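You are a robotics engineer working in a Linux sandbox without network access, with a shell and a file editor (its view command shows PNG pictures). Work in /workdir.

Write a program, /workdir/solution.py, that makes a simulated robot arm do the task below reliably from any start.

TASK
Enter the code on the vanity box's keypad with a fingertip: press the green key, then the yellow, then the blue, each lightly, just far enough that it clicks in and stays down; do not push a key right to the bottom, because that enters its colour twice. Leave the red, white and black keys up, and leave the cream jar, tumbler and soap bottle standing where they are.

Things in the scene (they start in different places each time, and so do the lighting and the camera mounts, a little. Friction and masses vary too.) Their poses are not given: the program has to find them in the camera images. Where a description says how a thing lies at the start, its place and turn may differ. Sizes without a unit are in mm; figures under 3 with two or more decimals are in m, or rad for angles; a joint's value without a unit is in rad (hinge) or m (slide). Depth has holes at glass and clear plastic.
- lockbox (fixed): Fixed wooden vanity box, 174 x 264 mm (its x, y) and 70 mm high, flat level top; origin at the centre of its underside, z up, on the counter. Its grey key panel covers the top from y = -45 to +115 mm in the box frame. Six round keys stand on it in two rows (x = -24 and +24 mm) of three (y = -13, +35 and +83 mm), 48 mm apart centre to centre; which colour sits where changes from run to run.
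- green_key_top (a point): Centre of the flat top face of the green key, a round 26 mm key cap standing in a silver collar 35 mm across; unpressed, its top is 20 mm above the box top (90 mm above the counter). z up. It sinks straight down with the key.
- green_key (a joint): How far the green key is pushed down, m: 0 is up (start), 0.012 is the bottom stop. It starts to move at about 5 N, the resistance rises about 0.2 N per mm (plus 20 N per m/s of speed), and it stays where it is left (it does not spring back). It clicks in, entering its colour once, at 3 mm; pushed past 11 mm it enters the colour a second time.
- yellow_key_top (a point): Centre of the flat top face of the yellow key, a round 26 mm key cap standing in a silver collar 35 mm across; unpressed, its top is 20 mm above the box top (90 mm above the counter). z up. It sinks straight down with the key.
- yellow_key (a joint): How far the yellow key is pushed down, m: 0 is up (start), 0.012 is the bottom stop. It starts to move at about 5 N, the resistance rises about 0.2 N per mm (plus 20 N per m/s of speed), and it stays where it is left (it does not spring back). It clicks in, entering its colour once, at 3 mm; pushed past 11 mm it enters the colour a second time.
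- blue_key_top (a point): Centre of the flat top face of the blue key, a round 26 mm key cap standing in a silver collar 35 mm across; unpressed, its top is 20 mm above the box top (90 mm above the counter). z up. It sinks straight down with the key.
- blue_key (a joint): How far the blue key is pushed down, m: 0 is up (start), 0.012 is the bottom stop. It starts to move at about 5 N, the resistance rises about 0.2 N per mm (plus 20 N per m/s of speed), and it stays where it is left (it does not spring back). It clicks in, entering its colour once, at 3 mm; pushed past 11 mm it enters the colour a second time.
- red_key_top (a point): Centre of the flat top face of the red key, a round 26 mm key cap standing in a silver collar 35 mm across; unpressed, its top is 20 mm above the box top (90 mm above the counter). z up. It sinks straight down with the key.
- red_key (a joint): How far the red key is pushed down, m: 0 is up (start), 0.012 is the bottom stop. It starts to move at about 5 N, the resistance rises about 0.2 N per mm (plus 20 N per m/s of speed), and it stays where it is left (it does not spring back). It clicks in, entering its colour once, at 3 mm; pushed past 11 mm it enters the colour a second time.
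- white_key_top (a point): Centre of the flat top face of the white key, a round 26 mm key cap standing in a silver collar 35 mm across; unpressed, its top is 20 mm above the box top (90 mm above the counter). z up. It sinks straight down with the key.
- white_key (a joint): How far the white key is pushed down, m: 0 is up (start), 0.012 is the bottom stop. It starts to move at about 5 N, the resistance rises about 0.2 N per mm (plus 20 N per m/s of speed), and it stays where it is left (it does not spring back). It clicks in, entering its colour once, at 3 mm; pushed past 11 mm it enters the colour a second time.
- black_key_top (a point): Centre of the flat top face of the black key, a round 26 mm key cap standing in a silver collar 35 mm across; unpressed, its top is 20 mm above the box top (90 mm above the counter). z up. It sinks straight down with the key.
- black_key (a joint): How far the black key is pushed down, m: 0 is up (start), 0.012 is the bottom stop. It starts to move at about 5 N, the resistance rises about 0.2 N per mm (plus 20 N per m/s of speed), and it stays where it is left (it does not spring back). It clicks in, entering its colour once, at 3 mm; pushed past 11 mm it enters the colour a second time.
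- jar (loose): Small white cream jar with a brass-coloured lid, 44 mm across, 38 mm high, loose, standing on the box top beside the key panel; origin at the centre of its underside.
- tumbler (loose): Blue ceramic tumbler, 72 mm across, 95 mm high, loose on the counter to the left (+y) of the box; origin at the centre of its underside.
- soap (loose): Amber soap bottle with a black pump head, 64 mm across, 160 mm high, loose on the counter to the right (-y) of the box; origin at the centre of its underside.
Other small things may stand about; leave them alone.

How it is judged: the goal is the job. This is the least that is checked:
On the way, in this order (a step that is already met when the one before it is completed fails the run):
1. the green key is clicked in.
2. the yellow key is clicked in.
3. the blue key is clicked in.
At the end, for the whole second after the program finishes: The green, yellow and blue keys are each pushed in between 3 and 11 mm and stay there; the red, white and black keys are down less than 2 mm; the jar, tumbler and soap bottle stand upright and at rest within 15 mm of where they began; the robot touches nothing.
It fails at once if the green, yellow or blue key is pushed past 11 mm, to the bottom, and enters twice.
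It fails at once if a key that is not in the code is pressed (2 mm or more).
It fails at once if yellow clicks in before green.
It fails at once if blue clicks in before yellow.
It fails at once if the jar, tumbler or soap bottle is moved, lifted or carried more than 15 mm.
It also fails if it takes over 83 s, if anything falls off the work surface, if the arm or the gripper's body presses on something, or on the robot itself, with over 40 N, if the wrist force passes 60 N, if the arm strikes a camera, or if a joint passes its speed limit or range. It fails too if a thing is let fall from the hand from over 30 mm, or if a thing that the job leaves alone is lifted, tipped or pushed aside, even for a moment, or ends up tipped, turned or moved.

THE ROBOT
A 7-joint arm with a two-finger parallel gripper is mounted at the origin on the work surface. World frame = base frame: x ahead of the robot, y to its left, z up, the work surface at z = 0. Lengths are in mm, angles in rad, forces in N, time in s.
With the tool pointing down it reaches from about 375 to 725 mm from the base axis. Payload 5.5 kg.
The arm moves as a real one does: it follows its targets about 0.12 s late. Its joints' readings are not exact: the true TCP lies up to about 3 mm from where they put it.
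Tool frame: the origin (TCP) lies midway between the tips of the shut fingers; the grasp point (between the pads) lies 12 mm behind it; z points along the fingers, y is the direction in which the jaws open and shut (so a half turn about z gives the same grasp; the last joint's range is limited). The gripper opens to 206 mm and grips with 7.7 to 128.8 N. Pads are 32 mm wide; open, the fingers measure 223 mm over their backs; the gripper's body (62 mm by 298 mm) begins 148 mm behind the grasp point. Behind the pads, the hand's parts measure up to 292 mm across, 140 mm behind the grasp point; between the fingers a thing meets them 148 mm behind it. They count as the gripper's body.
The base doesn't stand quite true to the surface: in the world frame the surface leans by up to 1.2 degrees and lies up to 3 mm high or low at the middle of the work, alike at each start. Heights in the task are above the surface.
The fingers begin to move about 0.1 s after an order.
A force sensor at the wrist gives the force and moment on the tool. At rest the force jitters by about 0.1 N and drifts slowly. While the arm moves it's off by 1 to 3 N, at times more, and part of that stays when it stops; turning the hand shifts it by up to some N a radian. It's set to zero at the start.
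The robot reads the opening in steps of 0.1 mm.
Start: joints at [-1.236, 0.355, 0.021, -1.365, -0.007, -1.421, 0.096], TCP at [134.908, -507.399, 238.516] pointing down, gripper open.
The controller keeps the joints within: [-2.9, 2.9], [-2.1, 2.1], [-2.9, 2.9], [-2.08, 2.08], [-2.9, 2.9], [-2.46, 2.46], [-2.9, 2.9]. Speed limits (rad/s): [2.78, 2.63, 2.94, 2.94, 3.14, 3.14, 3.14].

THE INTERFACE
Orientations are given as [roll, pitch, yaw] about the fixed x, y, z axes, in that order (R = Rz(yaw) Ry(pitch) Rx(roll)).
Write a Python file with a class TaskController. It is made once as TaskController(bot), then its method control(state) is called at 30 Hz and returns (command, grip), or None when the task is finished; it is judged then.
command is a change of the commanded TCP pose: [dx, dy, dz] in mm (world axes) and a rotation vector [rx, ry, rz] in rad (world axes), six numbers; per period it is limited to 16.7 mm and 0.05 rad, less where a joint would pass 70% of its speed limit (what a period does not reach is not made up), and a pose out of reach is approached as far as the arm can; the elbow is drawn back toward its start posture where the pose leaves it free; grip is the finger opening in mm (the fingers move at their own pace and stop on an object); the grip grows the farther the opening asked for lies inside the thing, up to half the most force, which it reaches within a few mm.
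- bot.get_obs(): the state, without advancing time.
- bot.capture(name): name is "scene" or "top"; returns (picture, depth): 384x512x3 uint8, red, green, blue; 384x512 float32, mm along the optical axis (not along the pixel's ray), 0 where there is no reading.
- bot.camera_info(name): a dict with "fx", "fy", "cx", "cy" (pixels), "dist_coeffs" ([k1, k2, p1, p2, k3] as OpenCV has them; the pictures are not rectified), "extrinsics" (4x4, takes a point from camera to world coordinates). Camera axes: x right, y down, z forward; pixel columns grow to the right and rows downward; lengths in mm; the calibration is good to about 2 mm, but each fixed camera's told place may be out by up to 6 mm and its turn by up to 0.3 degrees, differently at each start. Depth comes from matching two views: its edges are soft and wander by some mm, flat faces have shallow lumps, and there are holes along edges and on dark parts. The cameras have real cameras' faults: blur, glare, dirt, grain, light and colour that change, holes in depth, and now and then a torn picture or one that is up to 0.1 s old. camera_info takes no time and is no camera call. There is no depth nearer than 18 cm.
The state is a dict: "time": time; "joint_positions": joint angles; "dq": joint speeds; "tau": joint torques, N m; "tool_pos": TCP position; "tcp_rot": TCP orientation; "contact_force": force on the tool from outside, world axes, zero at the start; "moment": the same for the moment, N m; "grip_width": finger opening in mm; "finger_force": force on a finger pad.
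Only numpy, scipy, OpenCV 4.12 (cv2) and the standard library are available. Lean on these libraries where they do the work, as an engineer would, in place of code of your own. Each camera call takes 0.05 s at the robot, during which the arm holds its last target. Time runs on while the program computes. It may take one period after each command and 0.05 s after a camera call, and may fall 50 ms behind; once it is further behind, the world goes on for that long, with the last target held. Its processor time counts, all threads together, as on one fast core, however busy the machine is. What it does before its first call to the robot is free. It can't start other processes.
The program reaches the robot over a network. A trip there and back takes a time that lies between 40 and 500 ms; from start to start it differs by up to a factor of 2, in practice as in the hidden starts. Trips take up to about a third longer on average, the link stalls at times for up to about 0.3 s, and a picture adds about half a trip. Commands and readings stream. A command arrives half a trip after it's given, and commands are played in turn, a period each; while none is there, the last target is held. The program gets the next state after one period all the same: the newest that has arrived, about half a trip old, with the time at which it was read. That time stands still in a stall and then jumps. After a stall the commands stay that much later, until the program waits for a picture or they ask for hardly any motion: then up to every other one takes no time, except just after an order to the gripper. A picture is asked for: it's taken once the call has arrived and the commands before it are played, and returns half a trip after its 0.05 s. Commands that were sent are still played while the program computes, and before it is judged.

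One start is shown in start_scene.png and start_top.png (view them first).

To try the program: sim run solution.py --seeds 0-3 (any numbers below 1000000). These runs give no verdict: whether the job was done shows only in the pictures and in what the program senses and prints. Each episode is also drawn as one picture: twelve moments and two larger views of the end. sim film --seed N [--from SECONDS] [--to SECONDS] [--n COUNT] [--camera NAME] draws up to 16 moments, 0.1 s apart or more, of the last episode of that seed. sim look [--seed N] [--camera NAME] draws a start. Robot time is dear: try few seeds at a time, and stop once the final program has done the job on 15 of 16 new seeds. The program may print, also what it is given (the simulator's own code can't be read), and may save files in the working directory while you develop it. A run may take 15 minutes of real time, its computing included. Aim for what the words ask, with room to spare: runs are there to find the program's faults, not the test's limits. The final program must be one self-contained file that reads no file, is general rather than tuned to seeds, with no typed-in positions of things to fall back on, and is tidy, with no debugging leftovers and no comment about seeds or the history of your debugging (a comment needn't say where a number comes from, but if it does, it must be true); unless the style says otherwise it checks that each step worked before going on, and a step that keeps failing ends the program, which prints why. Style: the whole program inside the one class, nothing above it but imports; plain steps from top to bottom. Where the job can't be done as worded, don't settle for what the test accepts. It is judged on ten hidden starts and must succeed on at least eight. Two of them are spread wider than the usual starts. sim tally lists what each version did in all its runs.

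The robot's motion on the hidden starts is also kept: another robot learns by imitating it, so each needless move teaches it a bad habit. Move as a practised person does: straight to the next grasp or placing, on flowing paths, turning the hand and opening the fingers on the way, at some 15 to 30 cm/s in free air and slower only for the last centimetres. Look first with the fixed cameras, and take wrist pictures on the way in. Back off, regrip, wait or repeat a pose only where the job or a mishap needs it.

View /workdir/start_scene.png

View /workdir/start_top.png

```bash
cd /workdir; ls -la; sim --help; sim run --help; sim look --help; sim film --help
```

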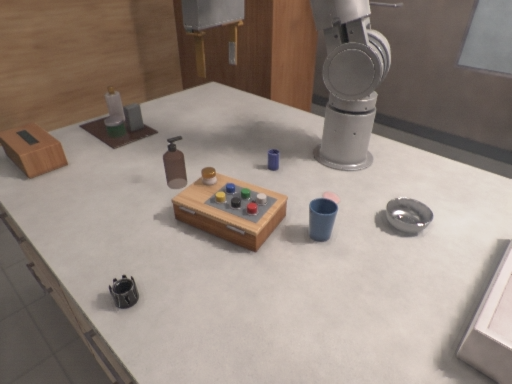

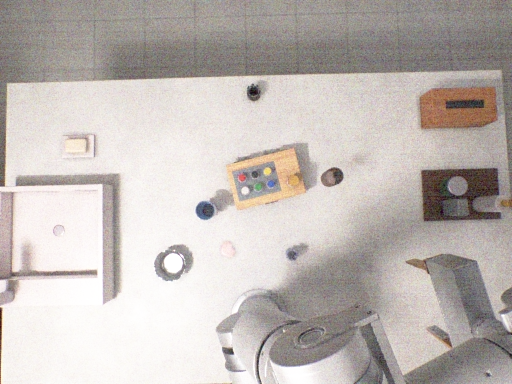

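```text
total 592
drwxr-xr-x  3 agent agent   4096 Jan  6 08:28 .
drwxr-xr-x 23 root  root    4096 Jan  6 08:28 ..
drwxr-xr-x  2 agent agent   4096 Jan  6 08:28 pics
-rw-r--r--  1 agent agent 230915 Jan  1  1970 start_scene.png
-rw-r--r--  1 agent agent 359011 Jan  1  1970 start_top.png
usage: sim [-h] {run,look,film,tally} ...

positional arguments:
  {run,look,film,tally}

options:
  -h, --help            show this help message and exit
usage: sim run [-h] [--seeds SEEDS] [--film] program

positional arguments:
  program

options:
  -h, --help     show this help message and exit
  --seeds SEEDS
  --film
usage: sim look [-h] [--seed SEED] [--camera CAMERA]

options:
  -h, --help       show this help message and exit
  --seed SEED
  --camera CAMERA
usage: sim film [-h] [--seed SEED] [--from START] [--to STOP] [--n N]
                [--camera CAMERA]

options:
  -h, --help       show this help message and exit
  --seed SEED
  --from START
  --to STOP
  --n N
  --camera CAMERA
```

```bash
cd /workdir; mkdir -p data; cat > probe.py <<'E'
import numpy as np, pickle, time, os
class TaskController:
    def __init__(s,bot):
        s.bot=bot
    def control(s,st):
        b=s.bot
        d={'st':st}
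        for n in('top','scene'):
            d[n+'_info']=b.camera_info(n)
            d[n]=[]
        for i in range(3):
            for n in('top','scene'):
                d[n].append(b.capture(n))
                print(n,b.get_obs()['time'])
        k=len(os.listdir('/workdir/data'))
        pickle.dump(d,open('/workdir/data/d%02d_%d.pkl'%(k,os.getpid()),'wb'))
        print(k,st,d['top_info'],d['scene_info'])
        return None
E
sim run probe.py --seeds 0-3; ls data pics; python -c "import matplotlib; print(1)"; nproc
```

```text
seed 0: ran (4.63 s)
  peaks (forces smoothed over 0.04 s; joint_speed as a share of its limit): {'wrist_N': 0.05, 'joint_speed': 0.0}
  printed:
    top 0.3833
    scene 0.9583
    top 1.5083
    scene 2.075
    top 2.6333
    scene 3.1667
    3 {'time': 0.0, 'joint_positions': array([-1.23649676,  0.3551763 ,  0.02127234, -1.3659273 , -0.00733095,
           -1.4215078 ,  0.09550688]), 'dq': array([-0.00165581, -0.00077162, -0.00143071,  0.00017019,  0.00097512,
            0.0023688 ,  0.00034272]), 'tau': array([-6.98313318e-01, -6.47743281e+01, -4.05143692e+00,  2.87189227e+01,
           -2.19973956e+00, -4.70763736e-02,  5.52941684e-02]), 'tool_pos': array([ 134.83840115, -506.99728379,  238.10064065]), 'tcp_rot': array([-3.14153434e+00,  9.50732173e-04, -1.31096134e+00]), 'contact_force': array([0., 0., 0.]), 'moment': array([-0.00301075, -0.00194746, -0.00452864]), 'finger_force': 0.0, 'grip_width': 205.653} {'fx': 312.56, 'fy': 312.12, 'cx': 259.212, 'cy': 193.892, 'dist_coeffs': array([-0.05513,  0.06234, -0.00062,  0.00087, -0.02063]), 'extrinsics': array([[-7.41986408e-03, -9.94787096e-01,  1.01703388e-01,
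             3.75309996e+02],
           [-9.99946471e-01,  6.64775200e-03, -7.92863451e-03,
            -1.37160557e+00],
           [ 7.21120441e-03, -1.01756773e-01, -9.94783171e-01,
             1.21367157e+03],
           [ 0.00000000e+00,  0.00000000e+00,  0.00000000e+00,
             1.00000000e+00]])} {'fx': 347.368, 'fy': 346.91200000000003, 'cx': 255.436, 'cy': 190.284, 'dist_coeffs': array([-0.05131,  0.06301, -0.00028,  0.00131, -0.0217 ]), 'extrinsics': array([[-7.17943946e-01,  4.31002152e-01, -5.46620192e-01,
             9.84332235e+02],
           [ 6.96072445e-01,  4.37405906e-01, -5.69349826e-01,
             5.33044725e+02],
           [-6.29609994e-03, -7.89248515e-01, -6.14041644e-01,
             6.39820770e+02],
           [ 0.00000000e+00,  0.00000000e+00,  0.00000000e+00,
             1.00000000e+00]])}
seed 1: ran (3.81 s)
  peaks (forces smoothed over 0.04 s; joint_speed as a share of its limit): {'wrist_N': 0.05, 'joint_speed': 0.0}
  printed:
    top 0.3
    scene 0.6833
    top 1.125
    scene 1.525
    top 1.9667
    scene 2.3833
    1 {'time': 0.0, 'joint_positions': array([-1.2364923 ,  0.35518039,  0.02126612, -1.36593174, -0.00732969,
           -1.421496  ,  0.09549806]), 'dq': array([-0.0014115 , -0.00015115,  0.00175679,  0.00161552,  0.00118484,
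            0.00110064,  0.00082137]), 'tau': array([-6.90251586e-01, -6.47143411e+01, -4.02259901e+00,  2.87903304e+01,
           -2.14630395e+00, -2.40371844e-02,  5.43549342e-02]), 'tool_pos': array([ 134.83886874, -506.99941259,  238.09711335]), 'tcp_rot': array([-3.14153485e+00,  9.47440060e-04, -1.31095405e+00]), 'contact_force': array([0., 0., 0.]), 'moment': array([ 0.00446891, -0.01022465,  0.00302507]), 'finger_force': 0.0, 'grip_width': 205.653} {'fx': 312.56, 'fy': 312.12, 'cx': 259.212, 'cy': 193.892, 'dist_coeffs': array([-0.05513,  0.06234, -0.00062,  0.00087, -0.02063]), 'extrinsics': array([[-2.01077315e-02, -9.93579670e-01,  1.11333369e-01,
             3.57483690e+02],
           [-9.99795227e-01,  1.97290315e-02, -4.50223847e-03,
             9.31085493e+00],
           [ 2.27683307e-03, -1.11401101e-01, -9.93772917e-01,
             1.23440429e+03],
           [ 0.00000000e+00,  0.00000000e+00,  0.00000000e+00,
             1.00000000e+00]])} {'fx': 347.368, 'fy': 346.91200000000003, 'cx': 255.436, 'cy': 190.284, 'dist_coeffs': array([-0.05131,  0.06301, -0.00028,  0.00131, -0.0217 ]), 'extrinsics': array([[-6.94929146e-01,  4.37871912e-01, -5.70387299e-01,
             9.87712610e+02],
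           [ 7.19035228e-01,  4.14467879e-01, -5.57857256e-01,
             5.11429534e+02],
           [-7.86280906e-03, -7.97799828e-01, -6.02871139e-01,
             6.01606679e+02],
           [ 0.00000000e+00,  0.00000000e+00,  0.00000000e+00,
             1.00000000e+00]])}
seed 2: ran (3.81 s)
  peaks (forces smoothed over 0.04 s; joint_speed as a share of its limit): {'wrist_N': 0.05, 'joint_speed': 0.0}
  printed:
    top 0.2833
    scene 0.7
    top 1.1167
    scene 1.5333
    top 1.975
    scene 2.3917
    0 {'time': 0.0, 'joint_positions': array([-1.23648629,  0.35518054,  0.02126899, -1.36592772, -0.00733454,
           -1.42149242,  0.09550103]), 'dq': array([ 0.00105637,  0.00051544,  0.00095417, -0.0010478 ,  0.0009786 ,
            0.00024817,  0.00030493]), 'tau': array([-6.99395505e-01, -6.47694023e+01, -4.11225424e+00,  2.87182683e+01,
           -2.18330549e+00, -4.30051451e-02, -9.59119595e-03]), 'tool_pos': array([ 134.84266065, -507.00283132,  238.09865246]), 'tcp_rot': array([-3.14153792e+00,  9.39637212e-04, -1.31094763e+00]), 'contact_force': array([0., 0., 0.]), 'moment': array([ 0.00112548,  0.00587169, -0.00319794]), 'finger_force': 0.0, 'grip_width': 205.653} {'fx': 312.56, 'fy': 312.12, 'cx': 259.212, 'cy': 193.892, 'dist_coeffs': array([-0.05513,  0.06234, -0.00062,  0.00087, -0.02063]), 'extrinsics': array([[ 1.41317862e-02, -9.94176102e-01,  1.06837126e-01,
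             3.68831052e+02],
           [-9.99403737e-01, -1.74103152e-02, -2.98169703e-02,
             2.62943134e+01],
           [ 3.15033873e-02, -1.06352056e-01, -9.93829350e-01,
             1.23979899e+03],
           [ 0.00000000e+00,  0.00000000e+00,  0.00000000e+00,
             1.00000000e+00]])} {'fx': 347.368, 'fy': 346.91200000000003, 'cx': 255.436, 'cy': 190.284, 'dist_coeffs': array([-0.05131,  0.06301, -0.00028,  0.00131, -0.0217 ]), 'extrinsics': array([[-7.12941494e-01,  4.40517642e-01, -5.45581006e-01,
             1.00385664e+03],
           [ 7.00351896e-01,  4.08541259e-01, -5.85321503e-01,
             5.39127491e+02],
           [-3.49520969e-02, -7.99398678e-01, -5.99783381e-01,
             6.25855436e+02],
           [ 0.00000000e+00,  0.00000000e+00,  0.00000000e+00,
             1.00000000e+00]])}
seed 3: ran (4.18 s)
  peaks (forces smoothed over 0.04 s; joint_speed as a share of its limit): {'wrist_N': 0.05, 'joint_speed': 0.0}
  printed:
    top 0.3333
    scene 0.7917
    top 1.2583
    scene 1.7583
    top 2.2583
    scene 2.7417
    2 {'time': 0.0, 'joint_positions': array([-1.23649062,  0.35517974,  0.02126453, -1.36592823, -0.00732368,
           -1.42149835,  0.09550244]), 'dq': array([ 1.84283662e-04,  8.45171412e-04, -3.76762858e-04, -6.58810421e-04,
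            1.69170165e-04, -1.18407011e-03,  8.70556467e-05]), 'tau': array([-6.38493121e-01, -6.47437859e+01, -4.08093572e+00,  2.86634851e+01,
           -2.18486505e+00, -8.18721736e-03,  6.68744660e-02]), 'tool_pos': array([ 134.84172659, -506.99899507,  238.0984228 ]), 'tcp_rot': array([-3.14152934e+00,  9.46154957e-04, -1.31095916e+00]), 'contact_force': array([0., 0., 0.]), 'moment': array([-0.00297425, -0.00413475, -0.00632275]), 'finger_force': 0.0, 'grip_width': 205.653} {'fx': 312.56, 'fy': 312.12, 'cx': 259.212, 'cy': 193.892, 'dist_coeffs': array([-0.05513,  0.06234, -0.00062,  0.00087, -0.02063]), 'extrinsics': array([[ 2.34844446e-02, -9.96785586e-01,  7.65961931e-02,
             3.81844611e+02],
           [-9.99719489e-01, -2.31800360e-02,  4.86096220e-03,
             9.50160660e+00],
           [-3.06983454e-03, -7.66888640e-02, -9.97050347e-01,
             1.24099725e+03],
           [ 0.00000000e+00,  0.00000000e+00,  0.00000000e+00,
             1.00000000e+00]])} {'fx': 347.368, 'fy': 346.91200000000003, 'cx': 255.436, 'cy': 190.284, 'dist_coeffs': array([-0.05131,  0.06301, -0.00028,  0.00131, -0.0217 ]), 'extrinsics': array([[-7.09125419e-01,  4.39751946e-01, -5.51143689e-01,
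             1.00306040e+03],
           [ 7.04753405e-01,  4.18192382e-01, -5.73094905e-01,
             5.23693645e+02],
           [-2.15355074e-02, -7.94816556e-01, -6.06467529e-01,
             6.27199475e+02],
           [ 0.00000000e+00,  0.00000000e+00,  0.00000000e+00,
             1.00000000e+00]])}
4 run
data:
d00_884.pkl
d01_883.pkl
d02_888.pkl
d03_882.pkl

pics:
4
Traceback (most recent call last):
  File "<string>", line 1, in <module>
    import matplotlib; print(1)
    ^^^^^^^^^^^^^^^^^
ModuleNotFoundError: No module named 'matplotlib'
```

```bash
cd /workdir; cat > view.py <<'E'
import pickle,glob,cv2,numpy as np,sys
rows=[]
for f in sorted(glob.glob('data/*.pkl')):
    d=pickle.load(open(f,'rb'))
    row=[]
    for n in('top','scene'):
        I=d[n+'_info'];T=np.linalg.inv(I['extrinsics'])
        p=T@[520,0,70,1];u=int(I['fx']*p[0]/p[2]+I['cx']);v=int(I['fy']*p[1]/p[2]+I['cy'])
        im,z=d[n][0]
        h=60 if n=='top' else 80
        c=im[v-h:v+h,u-h:u+h,::-1];zz=z[v-h:v+h,u-h:u+h]
        vv,uu=np.mgrid[v-h:v+h,u-h:u+h]
        P=np.stack([(uu-I['cx'])/I['fx']*zz,(vv-I['cy'])/I['fy']*zz,zz],-1)@I['extrinsics'][:3,:3].T+I['extrinsics'][:3,3]
        H=cv2.applyColorMap(np.clip((P[...,2]+10)*2.2,0,255).astype('u1'),cv2.COLORMAP_TURBO);H[zz==0]=0
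        row+=[cv2.resize(x,(420,420),interpolation=cv2.INTER_NEAREST) for x in(c,H)]
    rows.append(np.hstack(row))
cv2.imwrite('v.png',np.vstack(rows))
E
python view.py; ls pics
```

View /workdir/v.png

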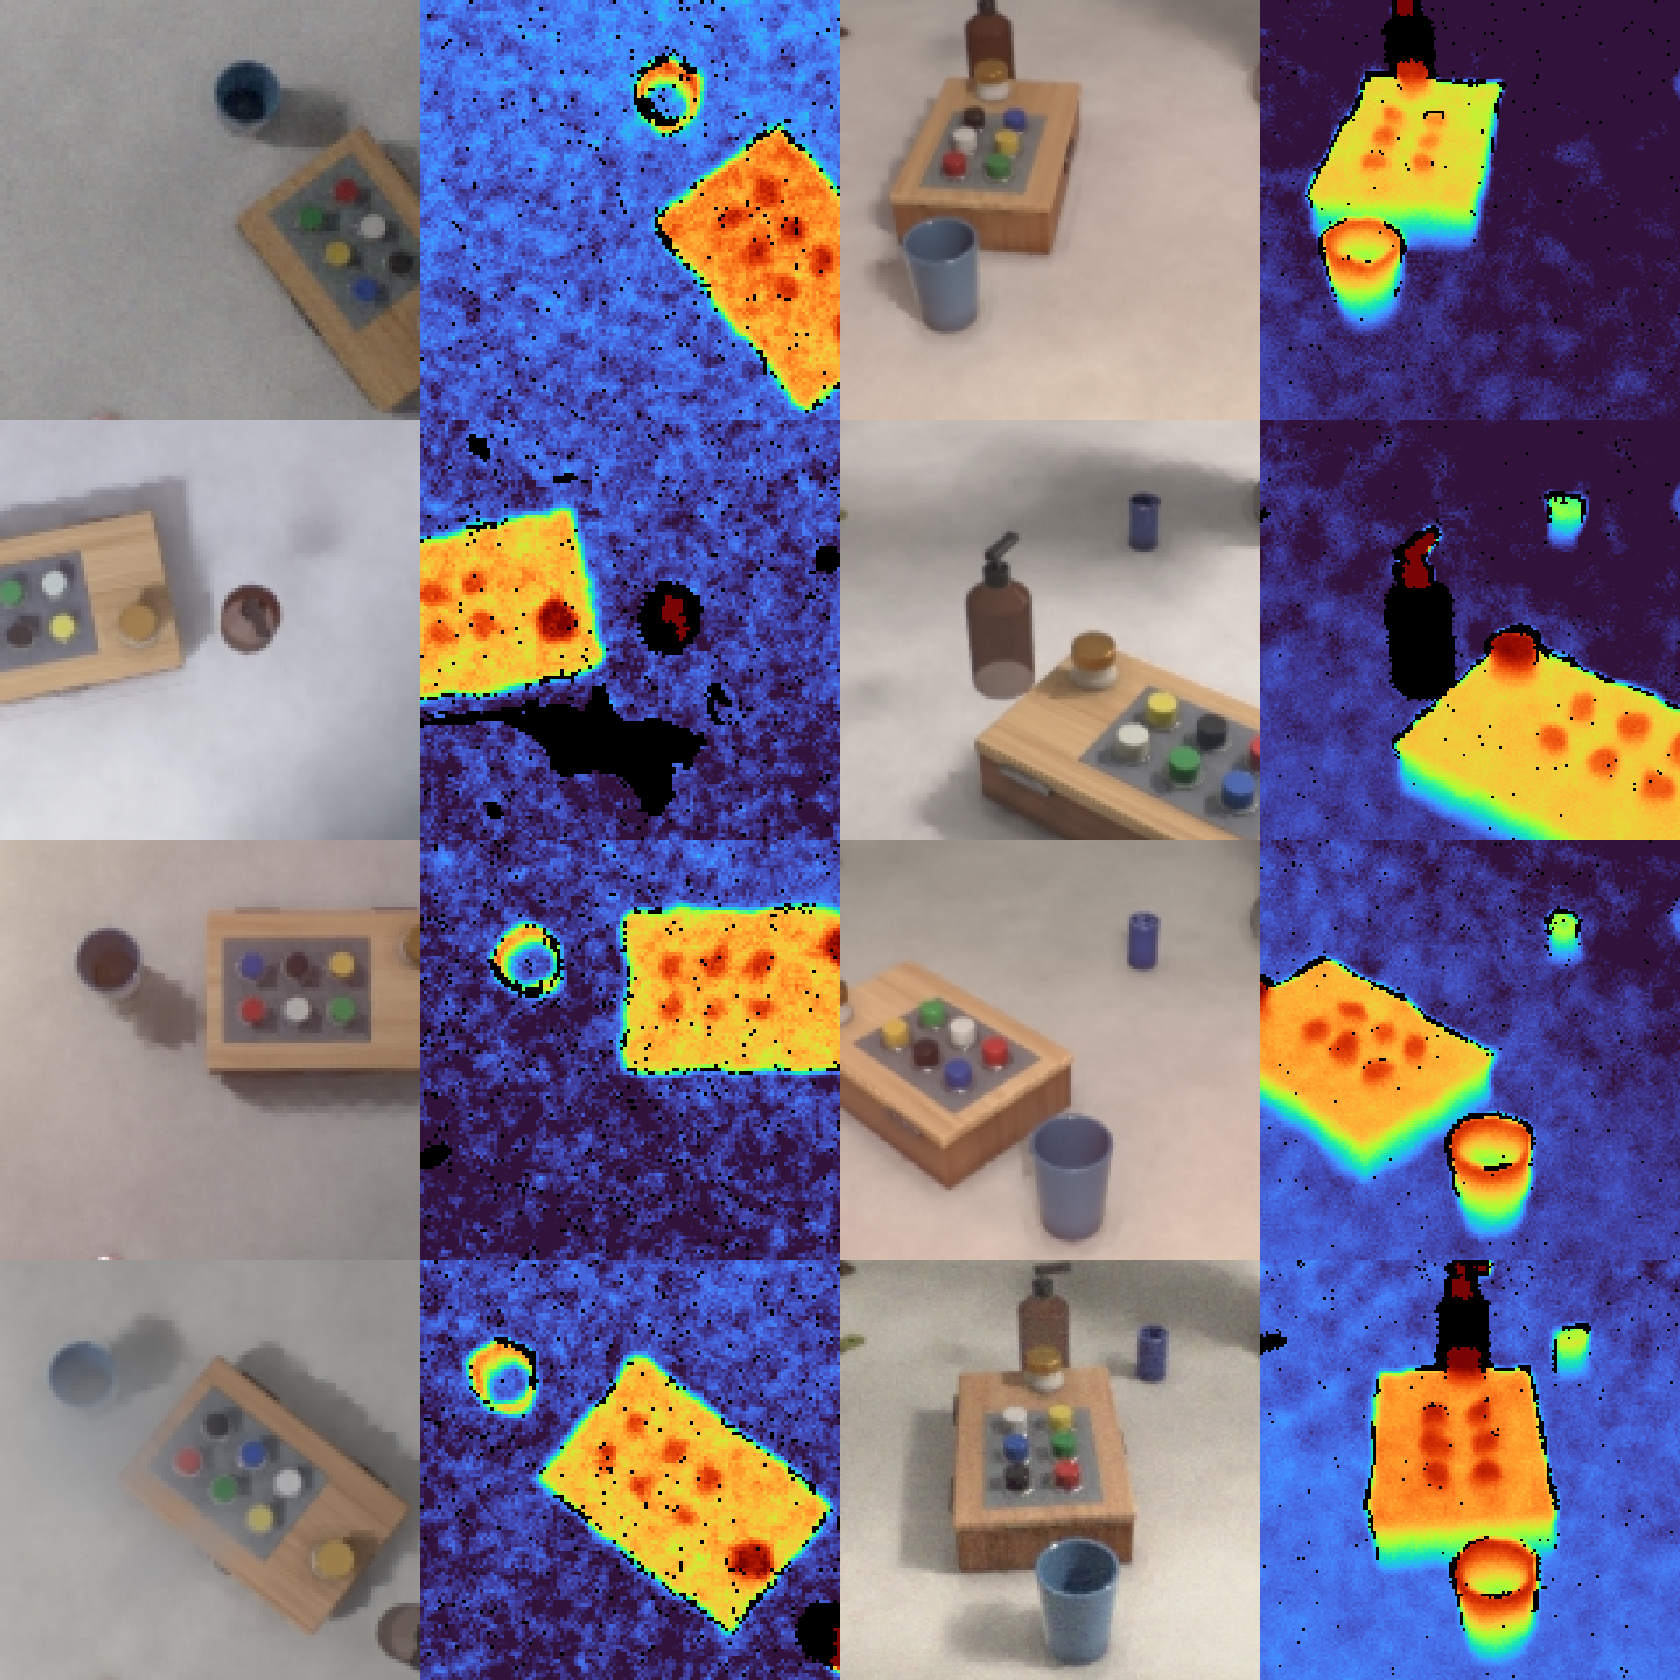

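```bash
cd /workdir; cat > perc.py <<'E'
import pickle,glob,cv2,numpy as np,sys,time
from scipy import ndimage, optimize
KEYS=np.array([(x,y) for x in(-24,24) for y in(-13,35,83)],float)
def rot(a): return np.array([[np.cos(a),-np.sin(a)],[np.sin(a),np.cos(a)]])
def look(im,depth,I):
    K=np.array([[I['fx'],0,I['cx']],[0,I['fy'],I['cy']],[0,0,1]]);D=np.array(I['dist_coeffs']);T=np.array(I['extrinsics'])
    v,u=np.indices(depth.shape)
    r=cv2.undistortPoints(np.dstack([u,v]).reshape(-1,1,2).astype('f4'),K,D).reshape(*depth.shape,2)
    P=(np.dstack([r,np.ones(depth.shape)])*depth[...,None])@T[:3,:3].T+T[:3,3]
    m=(depth>0)&(abs(P[...,0]-520)<280)&(abs(P[...,1])<400)&(abs(P[...,2])<35)
    Q=P[m][::7];A=np.c_[Q[:,:2],np.ones(len(Q))]
    pl=optimize.least_squares(lambda c:A@c-Q[:,2],[0,0,np.median(Q[:,2])],jac=lambda c:A,loss='cauchy',f_scale=3,x_scale='jac').x
    H=P[...,2]-P[...,:2]@pl[:2]-pl[2]
    def ortho(img,xy,h):
        W=np.dstack([xy,xy@pl[:2]+pl[2]+h]);C=(W-T[:3,3])@T[:3,:3]
        px=cv2.projectPoints(C.reshape(-1,3),np.zeros(3),np.zeros(3),K,D)[0].reshape(xy.shape).astype('f4')
        return cv2.remap(img,px,None,cv2.INTER_LINEAR)
    lid=np.where(depth>0,np.where(abs(H-80)<25,1,-1),0).astype('f4')
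    g=np.stack(np.meshgrid(np.arange(100,1000,6.),np.arange(-600,600,6.),indexing='ij'),-1)
    M=ortho(lid,g,70)
    t=np.stack(np.meshgrid(*[np.arange(-30,31)*6.]*2,indexing='ij'),-1)
    best=(-1e9,)
    for a in np.radians(np.arange(-90,90,5)):
        e=(abs(t@rot(a))-[87,132]).max(-1)
        tp=((e<0)*1.-((e>=0)&(e<24))).astype('f4')
        s=cv2.filter2D(M,-1,tp,borderType=cv2.BORDER_CONSTANT)/abs(tp).sum()
        i=np.unravel_index(s.argmax(),s.shape)
        if s[i]>best[0]:best=(s[i],g[i],a)
    sc,c,a=best
    b=(P[...,:2]-c)@rot(a);top=np.median(H[(depth>0)&(abs(b)<[75,120]).all(-1)])
    t=np.stack(np.meshgrid(*[np.arange(-75,76)*2.]*2,indexing='ij'),-1)
    O=ortho(im,t+c,top+15)
    L=cv2.cvtColor(O.astype('f4')/255,cv2.COLOR_RGB2Lab)
    rr=np.hypot(*np.mgrid[-12:13,-12:13])*2
    d=(rr<=12)*1.;rg=((rr>=17)&(rr<=24))*1.
    R=np.linalg.norm(cv2.filter2D(L,-1,d/d.sum()-rg/rg.sum())*[.4,1,1],axis=-1)
    def score(p):
        k=KEYS@rot(p[2]).T+p[:2]
        return -np.sqrt(ndimage.map_coordinates(R,(k/2+75).T,order=1)).mean()
    fits=[optimize.minimize(score,[0,0,y],method='Nelder-Mead',options=dict(initial_simplex=np.array([0,0,y])+np.r_[[[0,0,0]],np.diag([5,5,.05])],xatol=.02)) for y in(a,a+np.pi)]
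    f=min(fits,key=lambda f:f.fun)
    k=KEYS@rot(f.x[2]).T+f.x[:2]
    S=cv2.blur(O.astype('f4'),(7,7));idx=np.round(k/2+75).astype(int)
    col=S[idx[:,0],idx[:,1]]
    V=cv2.resize(O[...,::-1],None,fx=3,fy=3,interpolation=cv2.INTER_CUBIC)
    for p in k: cv2.circle(V,tuple(np.round((p[::-1]/2+75.5)*3).astype(int).tolist()),20,(255,255,255),1)
    kc=k.mean(0)+c
    return dict(sc=sc,top=top,f=[x.fun for x in fits],sh=f.x[:2],kc=kc,yaw=np.degrees(f.x[2]),z=kc@pl[:2]+pl[2],tilt=np.degrees(pl[:2]),col=col,V=V)
if __name__=='__main__':
    np.set_printoptions(precision=2,suppress=True,linewidth=200)
    rows=[]
    for f in sorted(glob.glob('data/*.pkl')):
        d=pickle.load(open(f,'rb'));row=[]
        for n in('top','scene'):
            for j,(im,z) in enumerate(d[n]):
                t=time.time();r=look(im,z,d[n+'_info']);V=r.pop('V');col=r.pop('col')
                print(f[5:8],n[:3],' '.join(f'{k}={np.round(v,2)}' for k,v in r.items()),round(time.time()-t,2))
                if j==0: row.append(V);print(col.round().astype(int).tolist())
        rows.append(np.vstack(row))
    cv2.imwrite('v.png',np.hstack(rows))
E
python perc.py
```

View /workdir/v.png

```text
d00 top sc=0.8700000047683716 top=71.48 f=[-4.23 -3.18] sh=[-2.93 -2.51] kc=[ 490.56 -148.85] yaw=-51.77 z=4.58 tilt=[ 0.97 -0.26] 0.23
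[[42, 56, 103], [129, 113, 56], [47, 85, 54], [34, 33, 34], [134, 133, 131], [96, 36, 39]]
d00 top sc=0.8600000143051147 top=71.36 f=[-4.19 -3.2 ] sh=[-3.04 -2.39] kc=[ 490.66 -149.  ] yaw=-52.33 z=4.53 tilt=[ 1.02 -0.26] 0.11
d00 top sc=0.8799999952316284 top=71.43 f=[-4.22 -3.29] sh=[-2.94 -2.51] kc=[ 490.56 -148.86] yaw=-51.77 z=4.49 tilt=[ 1.   -0.26] 0.11
d00 sce sc=0.8299999833106995 top=71.19 f=[-4.23 -3.47] sh=[-6.65 -8.5 ] kc=[ 480.85 -148.84] yaw=-51.78 z=-9.3 tilt=[0.87 0.01] 0.11
[[71, 70, 116], [169, 140, 72], [76, 110, 68], [62, 46, 41], [177, 167, 158], [136, 54, 51]]
d00 sce sc=0.8199999928474426 top=71.84 f=[-4.23 -3.48] sh=[-6.56 -8.06] kc=[ 481.   -148.49] yaw=-51.95 z=-9.33 tilt=[0.88 0.01] 0.11
d00 sce sc=0.8199999928474426 top=71.87 f=[-4.24 -3.47] sh=[-6.56 -8.08] kc=[ 481.   -148.51] yaw=-51.95 z=-9.37 tilt=[0.88 0.03] 0.11
d01 top sc=0.8299999833106995 top=71.07 f=[-5.02 -2.72] sh=[-0.71  2.03] kc=[543.01 210.46] yaw=10.34 z=-2.4 tilt=[0.84 0.08] 0.12
[[202, 197, 110], [75, 65, 66], [180, 80, 80], [187, 195, 196], [87, 139, 97], [81, 99, 179]]
d01 top sc=0.8500000238418579 top=71.41 f=[-5.03 -2.72] sh=[-0.72  2.04] kc=[543.   210.47] yaw=10.34 z=-2.83 tilt=[0.75 0.03] 0.11
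d01 top sc=0.8399999737739563 top=71.58 f=[-5.01 -2.72] sh=[-0.72  2.02] kc=[543.   210.46] yaw=10.34 z=-2.98 tilt=[ 0.7  -0.02] 0.11
d01 sce sc=0.8700000047683716 top=70.76 f=[-5.   -2.54] sh=[-8.13 -7.45] kc=[547.68 201.  ] yaw=10.19 z=-6.44 tilt=[ 0.98 -0.09] 0.12
[[217, 200, 101], [68, 67, 68], [198, 82, 82], [206, 204, 189], [85, 145, 92], [80, 105, 173]]
d01 sce sc=0.8600000143051147 top=70.85 f=[-4.96 -2.51] sh=[-7.94 -7.45] kc=[547.87 201.  ] yaw=10.18 z=-6.46 tilt=[ 0.95 -0.1 ] 0.11
d01 sce sc=0.8600000143051147 top=70.47 f=[-4.91 -2.48] sh=[-8.2  -7.45] kc=[547.62 201.  ] yaw=10.18 z=-6.32 tilt=[ 0.97 -0.09] 0.11
d02 top sc=0.8799999952316284 top=71.7 f=[-4.56 -2.34] sh=[-0.27 -2.51] kc=[591.   -87.51] yaw=1.19 z=-2.99 tilt=[ 0.81 -0.52] 0.11
[[81, 119, 76], [170, 165, 162], [147, 58, 58], [176, 144, 80], [73, 48, 49], [77, 70, 122]]
d02 top sc=0.8799999952316284 top=73.01 f=[-4.44 -2.15] sh=[-0.28  3.5 ] kc=[591.  -87.5] yaw=1.19 z=-3.34 tilt=[ 0.82 -0.41] 0.11
d02 top sc=0.8700000047683716 top=72.04 f=[-4.54 -2.36] sh=[-0.26  3.49] kc=[591.02 -87.51] yaw=1.19 z=-3.29 tilt=[ 0.88 -0.46] 0.11
d02 sce sc=0.8399999737739563 top=70.45 f=[-4.4  -2.61] sh=[-6.16 -9.5 ] kc=[591.06 -82.51] yaw=1.27 z=-0.08 tilt=[ 0.92 -0.42] 0.11
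[[97, 142, 85], [210, 197, 185], [182, 67, 65], [209, 166, 85], [77, 50, 48], [80, 79, 138]]
d02 sce sc=0.8500000238418579 top=71.04 f=[-4.37 -3.04] sh=[-4.56 -7.99] kc=[592.   -81.01] yaw=2.36 z=-0.19 tilt=[ 0.92 -0.41] 0.11
d02 sce sc=0.8399999737739563 top=70.32 f=[-4.39 -3.06] sh=[ -4.57 -14.  ] kc=[592.   -81.03] yaw=2.35 z=-0.1 tilt=[ 0.9  -0.43] 0.12
d03 top sc=0.8700000047683716 top=71.27 f=[-4.2  -2.28] sh=[-4.17  0.69] kc=[520.17 -26.37] yaw=-39.66 z=-3.47 tilt=[ 0.77 -0.27] 0.11
[[167, 156, 101], [73, 112, 80], [143, 88, 91], [171, 171, 172], [60, 76, 134], [62, 60, 63]]
d03 top sc=0.8600000143051147 top=71.68 f=[-4.22 -2.28] sh=[1.78 0.72] kc=[520.08 -26.3 ] yaw=-39.57 z=-3.78 tilt=[ 0.81 -0.23] 0.11
d03 top sc=0.8799999952316284 top=71.43 f=[-4.28 -2.31] sh=[-4.18  0.7 ] kc=[520.15 -26.35] yaw=-39.64 z=-3.77 tilt=[ 0.79 -0.23] 0.11
d03 sce sc=0.8700000047683716 top=71.45 f=[-4.32 -3.56] sh=[-6.26 -5.74] kc=[512.   -26.72] yaw=-39.48 z=4.09 tilt=[ 0.63 -0.06] 0.11
[[199, 178, 95], [77, 127, 82], [173, 71, 69], [198, 189, 182], [70, 88, 143], [61, 58, 57]]
d03 sce sc=0.8600000143051147 top=71.46 f=[-4.49 -3.66] sh=[-6.26 -5.74] kc=[511.99 -26.73] yaw=-39.49 z=4.09 tilt=[ 0.6  -0.07] 0.11
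d03 sce sc=0.8600000143051147 top=71.1 f=[-4.63 -3.81] sh=[-6.71 -6.29] kc=[511.41 -27.17] yaw=-39.21 z=4.18 tilt=[ 0.63 -0.09] 0.11
```

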